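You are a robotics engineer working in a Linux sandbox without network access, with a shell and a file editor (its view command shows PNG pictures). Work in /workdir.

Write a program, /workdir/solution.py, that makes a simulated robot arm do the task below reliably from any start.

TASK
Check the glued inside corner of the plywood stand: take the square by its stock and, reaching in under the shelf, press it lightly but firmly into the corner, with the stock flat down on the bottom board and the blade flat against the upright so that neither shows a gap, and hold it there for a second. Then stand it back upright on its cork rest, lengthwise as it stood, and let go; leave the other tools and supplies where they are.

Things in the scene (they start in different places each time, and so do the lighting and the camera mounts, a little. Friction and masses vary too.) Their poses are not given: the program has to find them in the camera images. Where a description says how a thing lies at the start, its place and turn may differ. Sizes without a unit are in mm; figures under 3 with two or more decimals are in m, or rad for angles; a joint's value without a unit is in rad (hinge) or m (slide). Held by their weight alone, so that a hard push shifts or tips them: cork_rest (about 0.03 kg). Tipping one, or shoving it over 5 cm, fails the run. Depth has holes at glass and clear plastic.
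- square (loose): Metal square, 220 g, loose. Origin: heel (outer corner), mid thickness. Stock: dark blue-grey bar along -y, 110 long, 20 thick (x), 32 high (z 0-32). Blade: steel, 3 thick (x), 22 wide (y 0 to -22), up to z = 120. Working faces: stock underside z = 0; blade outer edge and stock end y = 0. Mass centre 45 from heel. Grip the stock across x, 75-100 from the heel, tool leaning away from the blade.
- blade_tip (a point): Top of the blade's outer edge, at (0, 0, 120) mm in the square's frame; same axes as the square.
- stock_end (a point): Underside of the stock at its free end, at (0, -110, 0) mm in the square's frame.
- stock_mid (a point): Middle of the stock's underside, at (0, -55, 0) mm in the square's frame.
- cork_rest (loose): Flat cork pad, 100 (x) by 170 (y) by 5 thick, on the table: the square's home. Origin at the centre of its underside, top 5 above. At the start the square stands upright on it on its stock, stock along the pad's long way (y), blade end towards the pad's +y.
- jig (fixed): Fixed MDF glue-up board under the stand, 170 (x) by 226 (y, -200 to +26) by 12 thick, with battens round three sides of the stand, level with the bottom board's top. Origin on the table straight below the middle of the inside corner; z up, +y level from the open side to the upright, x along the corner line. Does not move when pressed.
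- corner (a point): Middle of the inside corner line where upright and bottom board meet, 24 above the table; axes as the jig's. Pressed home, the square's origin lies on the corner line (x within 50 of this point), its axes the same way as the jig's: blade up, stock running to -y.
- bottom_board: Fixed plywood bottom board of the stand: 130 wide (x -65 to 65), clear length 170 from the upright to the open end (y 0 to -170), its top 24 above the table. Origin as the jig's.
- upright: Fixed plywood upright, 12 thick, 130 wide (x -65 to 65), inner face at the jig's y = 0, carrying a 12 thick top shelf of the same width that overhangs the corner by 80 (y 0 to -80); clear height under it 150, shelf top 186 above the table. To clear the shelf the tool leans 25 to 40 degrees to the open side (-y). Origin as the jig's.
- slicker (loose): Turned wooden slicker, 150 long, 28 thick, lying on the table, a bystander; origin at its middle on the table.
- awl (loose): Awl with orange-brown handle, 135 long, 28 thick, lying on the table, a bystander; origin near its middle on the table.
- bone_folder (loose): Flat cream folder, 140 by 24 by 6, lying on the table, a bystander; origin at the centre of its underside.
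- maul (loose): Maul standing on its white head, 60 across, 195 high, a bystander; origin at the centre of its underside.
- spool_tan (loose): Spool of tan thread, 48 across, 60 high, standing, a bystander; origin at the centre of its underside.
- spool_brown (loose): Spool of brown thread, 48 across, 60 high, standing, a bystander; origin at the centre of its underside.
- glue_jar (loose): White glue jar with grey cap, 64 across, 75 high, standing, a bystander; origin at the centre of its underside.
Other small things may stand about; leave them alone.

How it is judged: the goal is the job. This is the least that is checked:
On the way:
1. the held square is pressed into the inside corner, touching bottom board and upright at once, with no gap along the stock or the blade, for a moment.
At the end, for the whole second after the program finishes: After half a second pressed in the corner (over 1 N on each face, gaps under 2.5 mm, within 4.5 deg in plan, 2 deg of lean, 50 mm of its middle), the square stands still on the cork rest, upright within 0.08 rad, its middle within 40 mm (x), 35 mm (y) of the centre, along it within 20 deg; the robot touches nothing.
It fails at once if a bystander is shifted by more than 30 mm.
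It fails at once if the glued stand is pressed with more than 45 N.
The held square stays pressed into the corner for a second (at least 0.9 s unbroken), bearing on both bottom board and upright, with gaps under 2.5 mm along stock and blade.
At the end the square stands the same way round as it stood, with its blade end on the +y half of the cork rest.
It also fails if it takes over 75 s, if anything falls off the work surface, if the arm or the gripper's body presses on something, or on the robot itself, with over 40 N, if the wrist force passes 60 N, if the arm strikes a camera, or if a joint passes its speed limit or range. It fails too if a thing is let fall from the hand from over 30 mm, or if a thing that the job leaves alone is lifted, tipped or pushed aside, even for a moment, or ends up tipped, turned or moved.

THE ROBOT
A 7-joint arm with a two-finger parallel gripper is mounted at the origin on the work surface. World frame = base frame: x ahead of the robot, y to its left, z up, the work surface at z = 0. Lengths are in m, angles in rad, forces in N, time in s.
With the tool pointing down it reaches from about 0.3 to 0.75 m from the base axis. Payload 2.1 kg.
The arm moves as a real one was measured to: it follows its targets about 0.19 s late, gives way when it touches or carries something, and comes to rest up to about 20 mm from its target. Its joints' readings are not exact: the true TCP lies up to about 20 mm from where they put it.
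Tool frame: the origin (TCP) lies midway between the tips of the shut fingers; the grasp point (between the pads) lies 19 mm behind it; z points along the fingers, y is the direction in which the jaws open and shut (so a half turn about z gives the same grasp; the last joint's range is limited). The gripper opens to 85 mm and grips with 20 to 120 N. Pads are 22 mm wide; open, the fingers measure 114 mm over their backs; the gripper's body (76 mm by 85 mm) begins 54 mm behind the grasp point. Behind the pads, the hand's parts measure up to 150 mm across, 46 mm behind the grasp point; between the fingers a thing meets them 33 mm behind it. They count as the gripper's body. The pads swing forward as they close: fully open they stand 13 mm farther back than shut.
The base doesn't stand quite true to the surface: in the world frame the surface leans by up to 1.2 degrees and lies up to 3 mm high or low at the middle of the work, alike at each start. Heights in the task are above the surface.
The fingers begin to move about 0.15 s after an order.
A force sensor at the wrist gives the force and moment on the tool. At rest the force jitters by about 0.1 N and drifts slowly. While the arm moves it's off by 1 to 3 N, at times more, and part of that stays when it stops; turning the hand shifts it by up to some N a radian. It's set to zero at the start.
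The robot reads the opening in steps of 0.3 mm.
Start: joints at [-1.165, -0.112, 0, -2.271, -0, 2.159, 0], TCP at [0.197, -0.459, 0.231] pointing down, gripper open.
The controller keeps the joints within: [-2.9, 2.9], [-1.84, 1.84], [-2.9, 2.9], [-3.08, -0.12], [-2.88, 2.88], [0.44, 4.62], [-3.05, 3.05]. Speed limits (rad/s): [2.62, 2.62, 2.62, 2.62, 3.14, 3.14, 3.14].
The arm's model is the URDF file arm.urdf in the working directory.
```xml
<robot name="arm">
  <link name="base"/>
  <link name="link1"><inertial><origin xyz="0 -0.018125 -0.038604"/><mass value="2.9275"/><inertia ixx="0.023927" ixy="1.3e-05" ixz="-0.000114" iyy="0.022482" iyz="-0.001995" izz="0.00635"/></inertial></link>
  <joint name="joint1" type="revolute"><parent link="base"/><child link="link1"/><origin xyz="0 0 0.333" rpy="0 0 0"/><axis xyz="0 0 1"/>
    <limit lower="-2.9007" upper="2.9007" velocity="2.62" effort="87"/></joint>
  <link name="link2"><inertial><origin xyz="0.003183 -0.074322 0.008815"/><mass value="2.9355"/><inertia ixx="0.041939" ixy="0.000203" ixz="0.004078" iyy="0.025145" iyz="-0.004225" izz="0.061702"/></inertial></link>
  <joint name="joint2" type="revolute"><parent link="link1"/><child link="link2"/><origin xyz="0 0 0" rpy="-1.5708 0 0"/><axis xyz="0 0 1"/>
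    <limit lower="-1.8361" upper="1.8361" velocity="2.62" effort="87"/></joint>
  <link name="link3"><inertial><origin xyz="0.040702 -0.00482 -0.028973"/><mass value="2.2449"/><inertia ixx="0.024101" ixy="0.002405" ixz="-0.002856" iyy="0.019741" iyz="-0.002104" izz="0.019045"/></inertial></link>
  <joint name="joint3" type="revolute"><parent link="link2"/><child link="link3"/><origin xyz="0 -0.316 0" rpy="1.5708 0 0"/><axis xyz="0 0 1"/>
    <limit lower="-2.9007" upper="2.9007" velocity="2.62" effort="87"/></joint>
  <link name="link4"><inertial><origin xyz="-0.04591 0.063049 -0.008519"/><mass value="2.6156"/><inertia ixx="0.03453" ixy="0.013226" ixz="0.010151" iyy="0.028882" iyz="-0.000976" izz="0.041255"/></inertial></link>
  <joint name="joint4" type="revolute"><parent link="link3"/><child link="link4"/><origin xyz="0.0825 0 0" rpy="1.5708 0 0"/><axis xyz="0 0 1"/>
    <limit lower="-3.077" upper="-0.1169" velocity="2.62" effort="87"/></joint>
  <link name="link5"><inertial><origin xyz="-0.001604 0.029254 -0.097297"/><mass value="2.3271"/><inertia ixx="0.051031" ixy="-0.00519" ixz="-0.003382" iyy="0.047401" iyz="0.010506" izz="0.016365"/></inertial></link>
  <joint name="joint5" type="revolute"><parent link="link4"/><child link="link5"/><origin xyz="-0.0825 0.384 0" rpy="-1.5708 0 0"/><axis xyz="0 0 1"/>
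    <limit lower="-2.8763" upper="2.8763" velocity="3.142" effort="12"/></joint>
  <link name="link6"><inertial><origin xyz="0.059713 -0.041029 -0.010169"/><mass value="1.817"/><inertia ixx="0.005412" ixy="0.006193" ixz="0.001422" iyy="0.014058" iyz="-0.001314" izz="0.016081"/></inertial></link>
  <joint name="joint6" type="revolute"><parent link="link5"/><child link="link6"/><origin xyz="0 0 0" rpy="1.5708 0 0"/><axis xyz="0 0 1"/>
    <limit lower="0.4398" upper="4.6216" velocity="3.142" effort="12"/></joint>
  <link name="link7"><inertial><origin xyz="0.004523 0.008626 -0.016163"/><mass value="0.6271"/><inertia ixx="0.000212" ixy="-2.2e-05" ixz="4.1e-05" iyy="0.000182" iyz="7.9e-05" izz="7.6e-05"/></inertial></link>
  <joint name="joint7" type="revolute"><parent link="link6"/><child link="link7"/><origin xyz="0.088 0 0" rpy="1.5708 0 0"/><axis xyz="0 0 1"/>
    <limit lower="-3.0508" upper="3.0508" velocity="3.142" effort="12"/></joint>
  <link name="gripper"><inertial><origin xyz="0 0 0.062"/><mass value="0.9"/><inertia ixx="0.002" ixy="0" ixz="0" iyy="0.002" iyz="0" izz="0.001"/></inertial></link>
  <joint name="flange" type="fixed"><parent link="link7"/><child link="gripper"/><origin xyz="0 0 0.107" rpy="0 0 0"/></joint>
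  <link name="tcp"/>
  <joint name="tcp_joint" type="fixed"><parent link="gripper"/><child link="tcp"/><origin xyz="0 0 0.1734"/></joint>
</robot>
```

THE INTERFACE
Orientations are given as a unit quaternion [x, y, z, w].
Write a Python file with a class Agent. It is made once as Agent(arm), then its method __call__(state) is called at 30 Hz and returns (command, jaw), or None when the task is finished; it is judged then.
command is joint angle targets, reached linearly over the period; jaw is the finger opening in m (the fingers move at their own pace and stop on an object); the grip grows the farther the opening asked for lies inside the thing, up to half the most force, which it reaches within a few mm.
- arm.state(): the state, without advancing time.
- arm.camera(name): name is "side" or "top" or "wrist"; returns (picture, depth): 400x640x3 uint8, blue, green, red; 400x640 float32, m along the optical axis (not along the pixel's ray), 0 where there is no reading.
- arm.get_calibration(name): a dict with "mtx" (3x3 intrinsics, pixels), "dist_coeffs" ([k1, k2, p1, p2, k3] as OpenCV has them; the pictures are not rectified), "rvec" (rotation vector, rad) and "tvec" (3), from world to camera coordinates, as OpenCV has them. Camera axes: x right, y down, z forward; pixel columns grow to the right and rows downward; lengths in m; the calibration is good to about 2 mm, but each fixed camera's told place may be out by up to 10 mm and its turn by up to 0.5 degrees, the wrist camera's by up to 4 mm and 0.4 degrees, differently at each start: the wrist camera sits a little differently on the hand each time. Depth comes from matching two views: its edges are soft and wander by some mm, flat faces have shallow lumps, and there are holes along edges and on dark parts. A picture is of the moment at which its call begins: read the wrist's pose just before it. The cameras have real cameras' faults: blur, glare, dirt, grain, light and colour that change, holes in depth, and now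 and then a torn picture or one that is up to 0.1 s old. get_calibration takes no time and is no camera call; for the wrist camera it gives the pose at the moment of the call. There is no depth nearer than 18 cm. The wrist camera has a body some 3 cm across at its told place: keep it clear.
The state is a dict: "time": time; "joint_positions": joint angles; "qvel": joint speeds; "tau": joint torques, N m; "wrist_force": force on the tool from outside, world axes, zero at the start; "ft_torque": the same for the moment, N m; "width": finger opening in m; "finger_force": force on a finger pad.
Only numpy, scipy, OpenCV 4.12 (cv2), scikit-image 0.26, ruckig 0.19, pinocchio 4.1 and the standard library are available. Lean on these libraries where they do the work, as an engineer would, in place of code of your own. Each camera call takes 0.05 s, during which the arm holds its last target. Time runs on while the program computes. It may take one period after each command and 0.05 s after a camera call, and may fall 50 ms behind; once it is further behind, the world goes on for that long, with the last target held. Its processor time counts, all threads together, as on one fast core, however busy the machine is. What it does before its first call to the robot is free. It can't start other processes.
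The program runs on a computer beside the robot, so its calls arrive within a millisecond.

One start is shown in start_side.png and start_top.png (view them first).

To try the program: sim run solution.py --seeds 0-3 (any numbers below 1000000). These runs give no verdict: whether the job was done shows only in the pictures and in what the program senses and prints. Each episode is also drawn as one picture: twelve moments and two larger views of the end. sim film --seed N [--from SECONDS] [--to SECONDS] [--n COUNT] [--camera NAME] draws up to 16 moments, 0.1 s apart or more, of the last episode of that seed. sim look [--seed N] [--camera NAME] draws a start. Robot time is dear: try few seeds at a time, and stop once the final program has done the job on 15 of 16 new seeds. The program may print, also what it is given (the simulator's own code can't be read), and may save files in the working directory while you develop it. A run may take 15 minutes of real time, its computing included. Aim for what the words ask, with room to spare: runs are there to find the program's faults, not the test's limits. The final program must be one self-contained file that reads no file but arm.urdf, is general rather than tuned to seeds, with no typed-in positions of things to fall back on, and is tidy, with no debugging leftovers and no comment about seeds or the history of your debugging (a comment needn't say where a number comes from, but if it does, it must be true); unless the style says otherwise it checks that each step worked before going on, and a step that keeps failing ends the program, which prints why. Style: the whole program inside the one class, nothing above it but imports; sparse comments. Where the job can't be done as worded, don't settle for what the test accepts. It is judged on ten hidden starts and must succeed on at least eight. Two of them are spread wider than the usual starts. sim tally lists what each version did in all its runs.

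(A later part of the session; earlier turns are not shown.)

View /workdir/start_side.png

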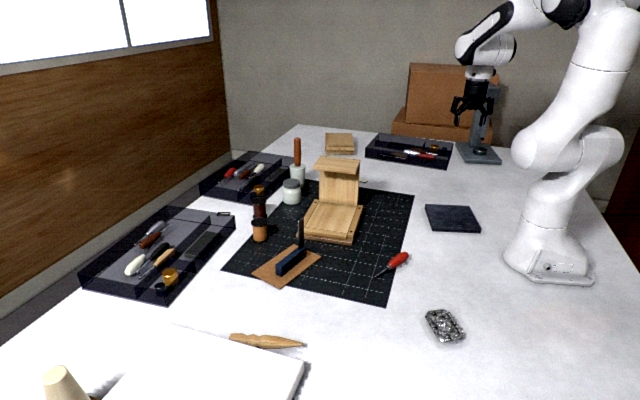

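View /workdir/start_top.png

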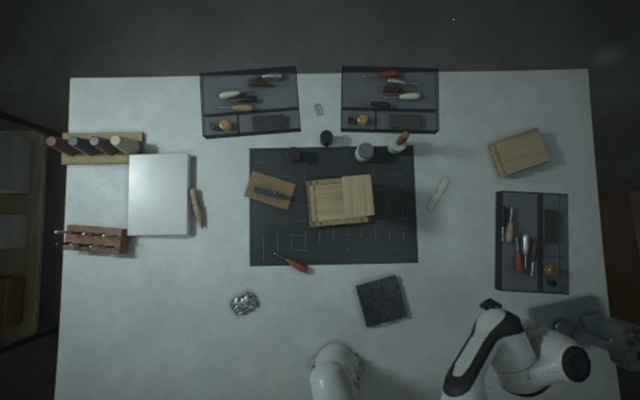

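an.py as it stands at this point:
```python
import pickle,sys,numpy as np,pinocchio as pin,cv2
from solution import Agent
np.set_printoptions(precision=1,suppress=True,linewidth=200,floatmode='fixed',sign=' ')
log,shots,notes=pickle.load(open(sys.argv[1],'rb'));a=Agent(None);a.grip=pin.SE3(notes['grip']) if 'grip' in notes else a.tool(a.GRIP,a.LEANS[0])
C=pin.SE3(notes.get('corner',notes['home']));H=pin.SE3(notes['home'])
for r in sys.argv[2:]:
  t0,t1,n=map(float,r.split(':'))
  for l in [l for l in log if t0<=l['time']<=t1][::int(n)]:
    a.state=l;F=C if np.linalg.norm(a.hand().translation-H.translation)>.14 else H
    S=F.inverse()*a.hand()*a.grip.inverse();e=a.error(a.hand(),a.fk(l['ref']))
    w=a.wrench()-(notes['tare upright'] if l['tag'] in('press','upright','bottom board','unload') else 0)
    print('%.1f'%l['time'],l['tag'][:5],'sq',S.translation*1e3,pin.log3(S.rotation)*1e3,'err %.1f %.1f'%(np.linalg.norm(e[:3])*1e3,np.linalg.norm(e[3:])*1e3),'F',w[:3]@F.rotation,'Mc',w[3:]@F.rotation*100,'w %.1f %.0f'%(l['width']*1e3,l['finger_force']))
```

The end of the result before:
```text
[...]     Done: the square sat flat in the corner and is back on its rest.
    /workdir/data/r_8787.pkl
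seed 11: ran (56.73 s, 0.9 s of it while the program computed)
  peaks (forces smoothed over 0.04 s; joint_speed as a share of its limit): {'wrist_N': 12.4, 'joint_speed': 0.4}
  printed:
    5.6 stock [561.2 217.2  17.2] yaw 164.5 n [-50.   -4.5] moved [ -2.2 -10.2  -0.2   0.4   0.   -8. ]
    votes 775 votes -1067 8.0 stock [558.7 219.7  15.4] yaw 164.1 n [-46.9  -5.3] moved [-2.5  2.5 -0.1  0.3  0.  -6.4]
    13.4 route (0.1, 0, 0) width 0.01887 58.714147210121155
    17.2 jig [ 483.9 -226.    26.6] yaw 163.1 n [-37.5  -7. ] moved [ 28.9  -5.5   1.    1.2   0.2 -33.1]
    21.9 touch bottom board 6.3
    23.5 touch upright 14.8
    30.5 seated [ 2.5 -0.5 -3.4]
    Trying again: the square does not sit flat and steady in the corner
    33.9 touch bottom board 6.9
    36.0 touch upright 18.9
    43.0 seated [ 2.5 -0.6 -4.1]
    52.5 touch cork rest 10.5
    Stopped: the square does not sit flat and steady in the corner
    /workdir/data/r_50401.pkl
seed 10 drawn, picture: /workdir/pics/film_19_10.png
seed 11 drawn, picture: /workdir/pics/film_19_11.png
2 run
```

```bash
cd /workdir; python3 - <<'E'
s=open('an.py').read()
s=s.replace("'Mc',w[3:]@F.rotation*100","'Mheel',-np.linalg.solve(a.from_heel(F,a.SENSOR),w)[3:]*100")
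open('an.py','w').write(s)
E
python3 an.py data/r_38183.pkl 20.5:31:6 28:29:1; python3 an.py data/r_50401.pkl 21.5:31:8 52:55:6
```

```text
20.5  sq [  0.6 -13.1   7.3] [ 1.8 -0.5  1.0] err 0.4 2.1 F [-0.7 -0.5 -2.4] Mheel [ 42.3   6.9  15.3] w 18.9 59
20.7  sq [ -0.0 -12.9   7.2] [ 1.7 -0.6  1.4] err 0.9 2.3 F [-0.3 -0.0 -2.5] Mheel [ 50.2   3.5   8.7] w 18.9 59
20.9  sq [ -0.1 -12.9   7.2] [ 1.7 -0.5  1.4] err 0.9 2.2 F [-0.4 -0.4 -2.3] Mheel [ 46.4   2.8  12.1] w 18.9 59
21.1 botto sq [ -0.0 -12.9   7.2] [ 1.7 -0.5  1.4] err 0.9 2.3 F [-0.2 -0.0  0.4] Mheel [ 10.0   3.1   5.1] w 18.9 59
21.3 botto sq [ -0.0 -12.8   6.2] [ 1.2 -0.6  1.5] err 1.1 2.0 F [-1.3 -0.7  0.8] Mheel [-0.0 28.6 29.2] w 18.9 59
21.5 botto sq [  0.4 -12.1   2.5] [ 0.5 -2.0  1.5] err 0.8 2.6 F [-0.3 -0.5  1.7] Mheel [-8.6  4.9  3.1] w 18.9 59
21.7 botto sq [  0.2 -12.1   2.3] [ 0.5 -1.7  1.7] err 1.7 2.5 F [ 0.3 -1.0  3.0] Mheel [-1.3  4.2  1.4] w 18.9 59
21.9 uprig sq [ -0.0 -11.8   2.3] [ 0.9 -1.4  1.5] err 0.6 2.3 F [ 0.3 -1.8  3.5] Mheel [-6.8  5.0  3.5] w 18.9 59
22.1 uprig sq [-1.9 -8.3  2.7] [-0.9  4.1 -1.6] err 2.1 4.5 F [-0.1 -0.6  0.4] Mheel [-15.2   1.9   0.1] w 18.9 59
22.3 uprig sq [-1.7 -7.5  2.5] [-0.7  2.8 -1.1] err 2.1 3.1 F [-0.1 -1.0  1.8] Mheel [-7.3  6.5  4.1] w 18.9 59
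22.5 uprig sq [-1.9 -4.8  2.3] [ 0.1  2.3 -0.6] err 2.1 2.4 F [ 0.1 -0.6  2.6] Mheel [ 4.8  4.3 -0.7] w 18.9 59
22.7 uprig sq [-1.9 -2.8  2.3] [-1.2  2.5 -1.3] err 2.3 3.0 F [-0.3 -1.4  3.2] Mheel [-0.3  5.9  1.0] w 18.9 59
22.9 uprig sq [-1.2 -0.1  2.2] [-1.6  1.8 -2.2] err 1.7 3.3 F [ 0.0 -1.2  3.2] Mheel [-3.6 -1.7 -2.7] w 18.9 59
23.1 uprig sq [-0.9  2.5  2.2] [-1.3  1.3 -1.7] err 1.2 2.5 F [-0.1 -1.2  3.2] Mheel [-7.3  0.6 -1.4] w 18.9 59
23.3 uprig sq [-0.8  3.2  2.0] [-1.9  1.4 -0.1] err 2.5 2.4 F [-0.3 -3.1  2.6] Mheel [-36.0   5.8   5.3] w 18.9 59
23.5 uprig sq [-0.9  3.4  1.7] [-3.9  1.9  1.8] err 4.6 4.7 F [-0.1 -5.8  3.3] Mheel [-52.5   7.2   4.3] w 18.9 59
23.7 press sq [-0.9  3.0  1.4] [-6.3  2.7  3.0] err 0.8 4.5 F [ 0.1 -0.7  6.1] Mheel [-34.2 -10.3 -16.6] w 18.9 59
23.9 press sq [-0.9  3.2  1.6] [-5.5  2.3  3.4] err 0.6 4.1 F [-0.5 -4.4  5.2] Mheel [-36.7  12.5   8.8] w 18.9 59
24.1 press sq [-0.6  3.6  1.2] [-5.0  1.5  2.9] err 0.6 3.3 F [-1.2 -6.2  8.3] Mheel [-24.3  19.7   9.6] w 18.9 60
24.3 press sq [-0.5  3.9  1.1] [-4.9  1.4  2.6] err 0.4 2.9 F [-1.0 -8.9 10.8] Mheel [-18.5  23.2  16.1] w 18.9 60
24.5 press sq [-0.5  3.9  1.1] [-4.8  1.3  2.5] err 0.3 2.9 F [-1.2 -9.5 11.4] Mheel [-10.6  22.7  15.3] w 18.9 60
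24.7 press sq [-0.5  3.9  1.1] [-4.8  1.2  2.5] err 0.3 2.8 F [-1.4 -9.1 11.0] Mheel [-5.7 20.7 18.0] w 18.9 60
24.9 press sq [-0.5  3.9  1.1] [-4.8  1.2  2.4] err 0.3 2.7 F [-1.6 -9.7 10.8] Mheel [-24.5  22.4  19.1] w 18.9 60
25.1 press sq [-0.5  3.9  1.1] [-4.8  1.2  2.5] err 0.3 2.7 F [-1.8 -9.4 10.9] Mheel [-12.4  23.1  20.8] w 18.9 60
25.3 press sq [-0.5  3.9  1.1] [-4.8  1.2  2.5] err 0.3 2.7 F [-1.5 -9.4 10.6] Mheel [-18.2  19.0  16.0] w 18.9 60
25.5 press sq [-0.5  3.8  1.1] [-4.8  1.2  2.5] err 0.3 2.8 F [-1.9 -9.0  9.4] Mheel [-29.5  17.7  17.7] w 18.9 60
25.7 press sq [-0.5  3.9  1.1] [-4.7  1.1  2.5] err 0.3 2.7 F [-2.2 -8.6  9.1] Mheel [-33.6  19.3  19.5] w 18.9 60
25.9 press sq [-0.5  3.8  1.2] [-4.7  1.1  2.5] err 0.3 2.7 F [-2.4 -8.4  8.7] Mheel [-41.4  15.1  17.9] w 18.9 60
26.1 press sq [-0.4  3.8  1.1] [-4.7  1.0  2.5] err 0.2 2.7 F [-2.2 -7.9  8.5] Mheel [-33.0   6.9  11.6] w 18.9 60
26.3 press sq [-0.4  3.8  1.1] [-4.7  1.0  2.5] err 0.2 2.7 F [-2.6 -7.8  8.6] Mheel [-30.8  13.4  18.5] w 18.9 60
26.5 press sq [-0.4  3.8  1.1] [-4.6  0.8  2.4] err 0.2 2.6 F [-3.0 -7.7  8.4] Mheel [-33.0  17.3  24.0] w 18.9 60
26.7 press sq [-0.4  3.8  1.2] [-4.6  0.9  2.4] err 0.2 2.6 F [-2.9 -7.7  8.6] Mheel [-28.1  12.8  16.7] w 18.9 60
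26.9 press sq [-0.4  3.8  1.2] [-4.6  0.8  2.3] err 0.2 2.5 F [-3.2 -8.0  8.7] Mheel [-34.2  14.3  19.5] w 18.9 60
27.1 press sq [-0.3  3.8  1.1] [-4.5  0.7  2.4] err 0.1 2.5 F [-3.0 -7.7  8.5] Mheel [-28.0   8.5  14.6] w 18.9 60
27.3 press sq [-0.3  3.8  1.1] [-4.5  0.6  2.3] err 0.1 2.4 F [-3.2 -7.8  8.5] Mheel [-32.5  10.4  16.3] w 18.9 60
27.5 press sq [-0.3  3.8  1.1] [-4.5  0.6  2.3] err 0.1 2.4 F [-3.3 -8.1  8.9] Mheel [-31.9  10.5  17.8] w 18.9 60
27.7 press sq [-0.3  3.8  1.2] [-4.3  0.4  2.2] err 0.1 2.2 F [-3.2 -8.2  8.8] Mheel [-38.1   9.5  17.4] w 18.9 60
27.9 press sq [-0.3  3.8  1.2] [-4.2  0.4  2.2] err 0.1 2.2 F [-3.4 -8.1  9.0] Mheel [-32.3  12.3  20.4] w 18.9 60
28.1 press sq [-0.3  3.8  1.2] [-4.2  0.3  2.2] err 0.1 2.2 F [-3.1 -8.0  9.1] Mheel [-28.2   2.3  12.0] w 18.9 60
28.3 press sq [-0.3  3.9  1.2] [-3.9  0.1  2.1] err 0.1 2.1 F [-3.3 -8.0  9.3] Mheel [-26.8   8.9  16.9] w 18.9 60
28.5 press sq [-0.3  3.9  1.2] [-3.9  0.1  2.1] err 0.1 2.1 F [-3.3 -7.7  9.1] Mheel [-22.7   9.0  16.4] w 18.9 60
28.7 press sq [-0.3  3.8  1.2] [-3.9  0.0  2.0] err 0.1 2.0 F [-3.5 -8.0  9.4] Mheel [-25.2   9.1  18.9] w 18.9 60
28.9 press sq [-0.3  3.9  1.2] [-3.8  0.0  2.0] err 0.1 2.0 F [-3.4 -7.7  9.4] Mheel [-16.8   8.0  18.9] w 18.9 60
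29.1 press sq [-0.3  3.9  1.2] [-3.7 -0.1  2.0] err 0.1 2.0 F [-3.4 -8.2  9.2] Mheel [-29.1   6.0  16.7] w 18.9 60
29.3 press sq [-0.3  3.9  1.2] [-3.7 -0.1  2.0] err 0.1 2.0 F [-3.5 -8.0  9.4] Mheel [-20.2   7.8  17.5] w 18.9 60
29.5 press sq [-0.3  3.8  1.2] [-3.7 -0.1  2.0] err 0.1 2.0 F [-3.6 -8.0  9.1] Mheel [-24.2   8.5  19.9] w 18.9 60
29.7 press sq [-0.2  3.9  1.2] [-3.6 -0.2  1.9] err 0.1 1.9 F [-3.5 -7.8  9.3] Mheel [-15.7   5.6  17.4] w 18.9 60
29.9 press sq [-0.3  3.9  1.2] [-3.6 -0.2  1.9] err 0.1 1.9 F [-3.2 -7.9  9.5] Mheel [-14.2   0.4  13.4] w 18.9 60
30.1 press sq [-0.2  3.9  1.2] [-3.5 -0.3  1.8] err 0.1 1.9 F [-3.4 -8.0  8.9] Mheel [-29.9   3.2  14.4] w 18.9 60
30.3 press sq [-0.3  3.9  1.2] [-3.5 -0.3  1.8] err 0.1 1.8 F [-3.6 -8.1  9.2] Mheel [-26.2   6.0  18.7] w 18.9 60
30.5 press sq [-0.3  3.9  1.2] [-3.5 -0.3  1.8] err 0.1 1.8 F [-3.8 -7.9  9.1] Mheel [-21.9  10.3  22.3] w 18.9 60
30.8 unloa sq [-0.3  3.9  1.2] [-3.4 -0.4  1.8] err 0.1 1.9 F [-3.4 -7.6  9.1] Mheel [-16.5   2.7  15.9] w 18.9 60
28.0 press sq [-0.3  3.9  1.2] [-4.2  0.3  2.1] err 0.1 2.1 F [-3.4 -7.8  9.0] Mheel [-23.8  10.7  18.8] w 18.9 60
28.1 press sq [-0.3  3.9  1.1] [-4.1  0.3  2.2] err 0.1 2.2 F [-3.1 -7.9  9.1] Mheel [-25.4   1.4  11.0] w 18.9 60
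28.1 press sq [-0.3  3.8  1.2] [-4.2  0.3  2.2] err 0.1 2.2 F [-3.4 -8.1  9.1] Mheel [-30.4  11.3  20.3] w 18.9 60
28.1 press sq [-0.3  3.8  1.2] [-4.2  0.3  2.2] err 0.1 2.2 F [-3.1 -8.0  9.1] Mheel [-28.2   2.3  12.0] w 18.9 60
28.2 press sq [-0.3  3.9  1.1] [-4.2  0.3  2.2] err 0.1 2.2 F [-3.2 -8.0  9.2] Mheel [-27.3   4.8  13.8] w 18.9 60
28.2 press sq [-0.3  3.8  1.2] [-4.1  0.3  2.2] err 0.1 2.2 F [-3.2 -8.1  9.2] Mheel [-30.0   5.6  12.9] w 18.9 60
28.2 press sq [-0.3  3.8  1.1] [-4.0  0.2  2.2] err 0.1 2.2 F [-3.4 -8.1  9.2] Mheel [-27.4  12.4  19.5] w 18.9 60
28.3 press sq [-0.3  3.8  1.2] [-4.0  0.2  2.2] err 0.1 2.2 F [-3.3 -8.1  9.1] Mheel [-29.1   8.8  15.8] w 18.9 60
28.3 press sq [-0.3  3.9  1.2] [-4.0  0.2  2.1] err 0.1 2.1 F [-3.4 -7.8  9.0] Mheel [-27.1   8.7  17.0] w 18.9 60
28.3 press sq [-0.3  3.9  1.2] [-3.9  0.1  2.1] err 0.1 2.1 F [-3.3 -8.0  9.3] Mheel [-26.8   8.9  16.9] w 18.9 60
28.4 press sq [-0.3  3.8  1.2] [-3.9  0.1  2.0] err 0.1 2.0 F [-3.3 -8.0  9.3] Mheel [-25.7   7.5  16.6] w 18.9 60
28.4 press sq [-0.3  3.9  1.2] [-3.9  0.1  2.0] err 0.1 2.0 F [-3.4 -8.3  9.0] Mheel [-37.9  10.7  18.4] w 18.9 60
28.4 press sq [-0.3  3.9  1.2] [-3.9  0.1  2.0] err 0.1 2.0 F [-3.3 -7.8  9.1] Mheel [-26.7   7.3  17.6] w 18.9 60
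28.5 press sq [-0.3  3.8  1.2] [-3.9  0.1  2.1] err 0.1 2.1 F [-3.2 -7.8  9.1] Mheel [-26.5   9.0  14.7] w 18.9 60
28.5 press sq [-0.3  3.8  1.2] [-3.9  0.1  2.1] err 0.1 2.1 F [-3.4 -8.0  9.1] Mheel [-28.5  10.7  18.1] w 18.9 60
28.5 press sq [-0.3  3.9  1.2] [-3.9  0.1  2.1] err 0.1 2.1 F [-3.3 -7.7  9.1] Mheel [-22.7   9.0  16.4] w 18.9 60
28.6 press sq [-0.3  3.9  1.2] [-3.9  0.1  2.0] err 0.1 2.0 F [-3.2 -7.9  9.3] Mheel [-24.7   4.2  13.1] w 18.9 60
28.6 press sq [-0.3  3.8  1.2] [-3.9  0.1  2.1] err 0.1 2.1 F [-3.3 -7.9  9.1] Mheel [-27.2   6.5  12.5] w 18.9 60
28.6 press sq [-0.3  3.8  1.2] [-3.9  0.1  2.1] err 0.1 2.1 F [-3.2 -7.9  9.2] Mheel [-26.4   3.7  13.9] w 18.9 60
28.7 press sq [-0.3  3.8  1.2] [-3.9  0.1  2.0] err 0.1 2.0 F [-3.5 -7.8  9.1] Mheel [-25.0   9.7  19.4] w 18.9 60
28.7 press sq [-0.3  3.9  1.2] [-3.9  0.0  2.1] err 0.1 2.1 F [-3.3 -8.0  9.3] Mheel [-25.6   5.3  15.3] w 18.9 60
28.7 press sq [-0.3  3.8  1.2] [-3.9  0.0  2.0] err 0.1 2.0 F [-3.5 -8.0  9.4] Mheel [-25.2   9.1  18.9] w 18.9 60
28.8 press sq [-0.3  3.9  1.2] [-3.9  0.1  2.0] err 0.1 2.0 F [-3.3 -7.9  9.1] Mheel [-25.5   4.6  15.3] w 18.9 60
28.8 press sq [-0.3  3.9  1.2] [-3.9  0.1  2.0] err 0.1 2.0 F [-3.4 -7.8  9.3] Mheel [-19.9   8.6  16.6] w 18.9 60
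28.8 press sq [-0.3  3.9  1.2] [-3.9  0.1  2.0] err 0.1 2.0 F [-3.5 -8.0  9.1] Mheel [-32.2  11.0  21.1] w 18.9 60
28.9 press sq [-0.3  3.9  1.2] [-3.9  0.0  2.0] err 0.1 2.0 F [-3.4 -7.8  9.2] Mheel [-24.9   6.5  17.9] w 18.9 60
28.9 press sq [-0.3  3.8  1.2] [-3.9  0.1  2.0] err 0.1 2.0 F [-3.3 -7.9  9.5] Mheel [-17.8   6.6  15.7] w 18.9 60
28.9 press sq [-0.3  3.9  1.2] [-3.8  0.0  2.0] err 0.1 2.0 F [-3.4 -7.7  9.4] Mheel [-16.8   8.0  18.9] w 18.9 60
29.0 press sq [-0.3  3.9  1.2] [-3.8 -0.0  2.0] err 0.1 2.0 F [-3.5 -8.0  9.2] Mheel [-25.2   9.4  19.4] w 18.9 60
29.0 press sq [-0.3  3.9  1.2] [-3.9  0.0  2.0] err 0.1 2.0 F [-3.3 -7.9  9.0] Mheel [-27.8   3.8  16.6] w 18.9 60
21.5 botto sq [  0.1 -12.4   5.2] [-0.4 -1.0  0.7] err 2.2 1.2 F [-0.3  0.1  0.1] Mheel [ 5.0  8.1  6.7] w 18.9 59
21.8 botto sq [  1.1 -12.5   0.4] [-0.9 -2.6  0.8] err 1.4 2.8 F [ 0.1 -0.4  1.1] Mheel [-4.8 -3.8 -6.0] w 18.9 59
22.0 uprig sq [  0.8 -11.9   0.4] [-0.7 -1.2 -0.5] err 1.3 1.5 F [ 0.4 -1.2  1.9] Mheel [-13.9  -2.4  -3.2] w 18.9 59
22.3 uprig sq [-0.4 -7.0  0.5] [-0.4  2.3 -3.1] err 1.0 3.9 F [ 0.4 -0.5  0.6] Mheel [-11.6  -4.4  -4.6] w 18.9 59
22.6 uprig sq [-0.6 -4.5  0.5] [ 0.7  2.4 -1.8] err 0.8 3.1 F [-0.1 -0.5  1.1] Mheel [-5.2  4.8  0.9] w 18.9 59
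22.8 uprig sq [-0.9 -1.5  0.4] [ 1.1  1.9 -1.1] err 1.0 2.4 F [-0.4 -1.1  2.0] Mheel [-8.4 12.9  7.5] w 18.9 59
23.1 uprig sq [-0.7  1.8  0.2] [-0.1  1.7 -0.8] err 0.7 1.8 F [ 0.1 -1.4  2.1] Mheel [-6.3  6.1  3.9] w 18.9 59
23.4 uprig sq [-0.7  2.1 -0.0] [-1.6  2.3  1.0] err 3.1 3.0 F [ 0.2 -4.3  2.1] Mheel [-35.7   7.9   7.6] w 18.9 59
23.6 press sq [-0.9  2.3 -0.3] [-4.4  3.6  2.9] err 0.6 4.8 F [ 1.2 -7.1  2.4] Mheel [-79.1   4.4   2.1] w 18.9 59
23.9 press sq [-0.7  1.9 -0.4] [-5.0  3.5  2.6] err 0.4 4.3 F [-0.7 -3.7  4.7] Mheel [-24.5  12.9   6.9] w 18.9 59
24.2 press sq [-0.5  2.2 -0.5] [-4.7  3.0  2.0] err 0.4 3.7 F [-1.0 -6.5  6.8] Mheel [-26.9  15.6   7.5] w 18.9 60
24.4 press sq [-0.4  2.4 -0.6] [-4.6  2.9  1.7] err 0.3 3.3 F [-1.0 -9.2 10.1] Mheel [-6.5 23.2 12.5] w 18.9 60
24.7 press sq [-0.4  2.5 -0.6] [-4.5  2.8  1.7] err 0.2 3.3 F [-1.2 -9.3  9.9] Mheel [-6.9 14.8 12.4] w 18.9 60
25.0 press sq [-0.4  2.5 -0.6] [-4.4  2.6  1.9] err 0.2 3.2 F [-1.6 -9.4  9.7] Mheel [-7.6 22.7 21.6] w 18.9 60
25.2 press sq [-0.4  2.4 -0.6] [-4.5  2.4  2.1] err 0.2 3.2 F [-1.7 -9.4  9.6] Mheel [-9.4 17.4 20.8] w 18.9 60
25.5 press sq [-0.4  2.4 -0.6] [-4.4  2.2  2.4] err 0.2 3.3 F [-1.6 -8.8  9.2] Mheel [-9.6  6.0 13.4] w 18.9 60
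25.8 press sq [-0.4  2.4 -0.6] [-4.3  2.0  2.5] err 0.1 3.2 F [-2.3 -8.3  8.4] Mheel [-18.7  15.0  24.3] w 18.9 60
26.0 press sq [-0.4  2.4 -0.5] [-3.7  1.6  2.4] err 0.1 2.9 F [-2.3 -8.2  8.9] Mheel [-7.5 17.5 26.7] w 18.9 60
26.3 press sq [-0.4  2.5 -0.5] [-3.4  1.4  2.4] err 0.1 2.8 F [-2.3 -8.2  8.9] Mheel [-4.7 16.3 25.0] w 18.9 60
26.6 press sq [-0.3  2.4 -0.5] [-3.4  1.4  2.2] err 0.2 2.6 F [-2.2 -7.7  8.9] Mheel [  1.6  12.9  19.0] w 18.9 60
26.8 press sq [-0.3  2.4 -0.5] [-3.5  1.3  1.8] err 0.1 2.2 F [-2.5 -7.7  9.2] Mheel [  3.0  16.1  22.2] w 18.9 60
27.1 press sq [-0.3  2.4 -0.5] [-3.5  1.1  1.6] err 0.2 1.9 F [-2.5 -8.0  9.0] Mheel [-10.9  14.6  18.8] w 18.9 60
27.4 press sq [-0.3  2.4 -0.5] [-3.5  1.0  1.4] err 0.1 1.7 F [-2.7 -7.6  9.0] Mheel [-1.7 15.4 18.5] w 18.9 60
27.6 press sq [-0.3  2.5 -0.5] [-3.5  0.9  1.2] err 0.2 1.5 F [-2.8 -7.6  9.2] Mheel [-0.8 15.0 20.2] w 18.9 60
27.9 press sq [-0.2  2.5 -0.5] [-3.5  0.8  1.0] err 0.1 1.3 F [-2.7 -7.6  9.2] Mheel [  1.4  12.5  17.3] w 18.9 60
28.2 press sq [-0.3  2.4 -0.5] [-3.5  0.8  1.0] err 0.2 1.2 F [-2.9 -8.0  8.9] Mheel [-14.6  17.1  18.9] w 18.9 60
28.4 press sq [-0.2  2.5 -0.5] [-3.5  0.7  0.7] err 0.2 1.0 F [-2.9 -7.7  9.3] Mheel [  0.7  14.8  18.4] w 18.9 60
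28.7 press sq [-0.2  2.5 -0.5] [-3.5  0.6  0.7] err 0.2 0.9 F [-3.0 -7.9  9.1] Mheel [-7.8 13.0 18.0] w 18.9 60
29.0 press sq [-0.2  2.5 -0.5] [-3.5  0.6  0.6] err 0.2 0.8 F [-3.4 -7.7  9.0] Mheel [-2.1 20.6 24.8] w 18.9 60
29.2 press sq [-0.2  2.5 -0.5] [-3.5  0.5  0.5] err 0.2 0.7 F [-3.1 -7.9  9.2] Mheel [-4.7 16.0 19.8] w 18.9 60
29.5 press sq [-0.2  2.5 -0.5] [-3.5  0.5  0.4] err 0.1 0.6 F [-3.0 -7.5  8.9] Mheel [-3.5 12.2 14.7] w 18.9 60
29.8 press sq [-0.2  2.5 -0.5] [-3.4  0.4  0.4] err 0.1 0.6 F [-3.1 -7.7  9.2] Mheel [-0.8 11.6 17.3] w 18.9 60
30.0 press sq [-0.2  2.5 -0.5] [-3.4  0.4  0.3] err 0.1 0.5 F [-3.2 -8.0  9.2] Mheel [-6.9 11.0 16.9] w 18.9 60
30.3 press sq [-0.2  2.5 -0.5] [-3.5  0.4  0.3] err 0.1 0.5 F [-3.1 -7.8  9.2] Mheel [  1.1   8.6  14.8] w 18.9 60
30.7 unloa sq [-0.2  2.5 -0.5] [-3.4  0.3  0.2] err 0.1 0.4 F [-3.3 -7.9  9.1] Mheel [-2.0  9.8 15.2] w 18.9 60
30.9 unloa sq [-0.3  2.4 -0.5] [-3.9  0.5 -0.2] err 0.3 0.8 F [-2.8 -6.0  6.1] Mheel [-31.3  11.0  11.9] w 18.9 60
52.0 cork  sq [ 0.3  0.4  3.6] [ 1.9 -0.8  1.5] err 0.8 2.5 F [ 0.3 -0.8 -1.8] Mheel [ 47.7 -11.1  -2.4] w 18.9 59
52.2 cork  sq [ 0.4  0.5  0.8] [ 2.9 -0.9  1.8] err 0.7 3.5 F [ 0.4 -0.4 -2.1] Mheel [ 48.3 -11.3  -4.8] w 18.9 59
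52.4 cork  sq [-0.1 -0.1  0.1] [ 1.3  0.5  1.5] err 2.0 2.1 F [ 0.7 -0.9  1.3] Mheel [72.1 -3.5 -2.9] w 18.9 59
52.6 after sq [-0.2 -0.2  0.1] [ 1.1  0.7  1.4] err 0.2 2.0 F [ 1.0 -0.6  0.3] Mheel [ 54.9 -12.5 -11.4] w 18.9 59
52.8 after sq [-0.3 -0.1  0.1] [ 1.2  0.8  1.4] err 0.2 2.0 F [ 0.6 -0.8 -0.2] Mheel [ 57.9 -10.1  -4.9] w 18.9 59
53.0 after sq [-0.3 -0.1  0.1] [ 1.2  0.8  1.4] err 0.2 2.0 F [ 0.8 -0.7 -0.1] Mheel [ 62.5 -13.3 -10.5] w 18.9 59
53.2 after sq [-0.2 -0.1  0.1] [ 1.1  0.7  1.2] err 0.2 1.8 F [ 0.7 -0.6 -0.3] Mheel [ 50.1 -17.0  -9.4] w 20.4 0
53.4 after sq [-0.7  0.1  0.4] [ 1.1  1.6  0.8] err 0.7 2.1 F [ 0.4 -0.4  0.5] Mheel [ 68.6 -14.8  -7.3] w 30.1 0
53.6 after sq [-0.7  0.1  0.4] [ 1.2  1.6  0.8] err 0.7 2.2 F [ 0.5 -0.2  0.4] Mheel [ 73.4 -14.9  -7.5] w 39.8 0
53.8 after sq [-0.7  0.1  0.4] [ 1.2  1.6  0.8] err 0.7 2.2 F [ 0.8 -0.7  0.4] Mheel [ 61.1 -24.8 -15.9] w 49.5 0
54.0 after sq [-0.6  0.0  0.3] [ 1.0  1.4  0.6] err 0.6 1.8 F [ 0.5 -0.6  0.3] Mheel [ 60.8 -17.0  -6.9] w 55.1 0
54.2 after sq [-0.6 -0.0  0.3] [ 0.9  1.3  0.5] err 0.6 1.6 F [ 0.5 -0.6  0.4] Mheel [ 65.3 -15.3  -7.7] w 55.1 0
54.4 after sq [-0.7 -0.3  0.8] [ 0.1  1.7  0.4] err 1.2 1.8 F [ 1.1 -0.7 -0.0] Mheel [ 51.4 -29.6 -21.5] w 55.1 0
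54.6 after sq [-2.1 -2.8 10.0] [-5.2  5.7 -2.3] err 2.6 8.1 F [ 0.5 -0.0  0.1] Mheel [ 72.3 -16.1  -7.1] w 55.1 0
54.8 after sq [-0.3 -6.4 26.9] [-8.6  3.7 -6.0] err 2.9 11.1 F [-0.4 -1.2 -0.2] Mheel [ 36.5   5.9  10.6] w 55.1 0
55.0 after sq [ 0.5 -7.5 44.1] [-6.1  0.3 -7.1] err 1.6 9.4 F [-0.7 -0.5 -0.7] Mheel [ 40.4  12.7  19.1] w 55.1 0
```

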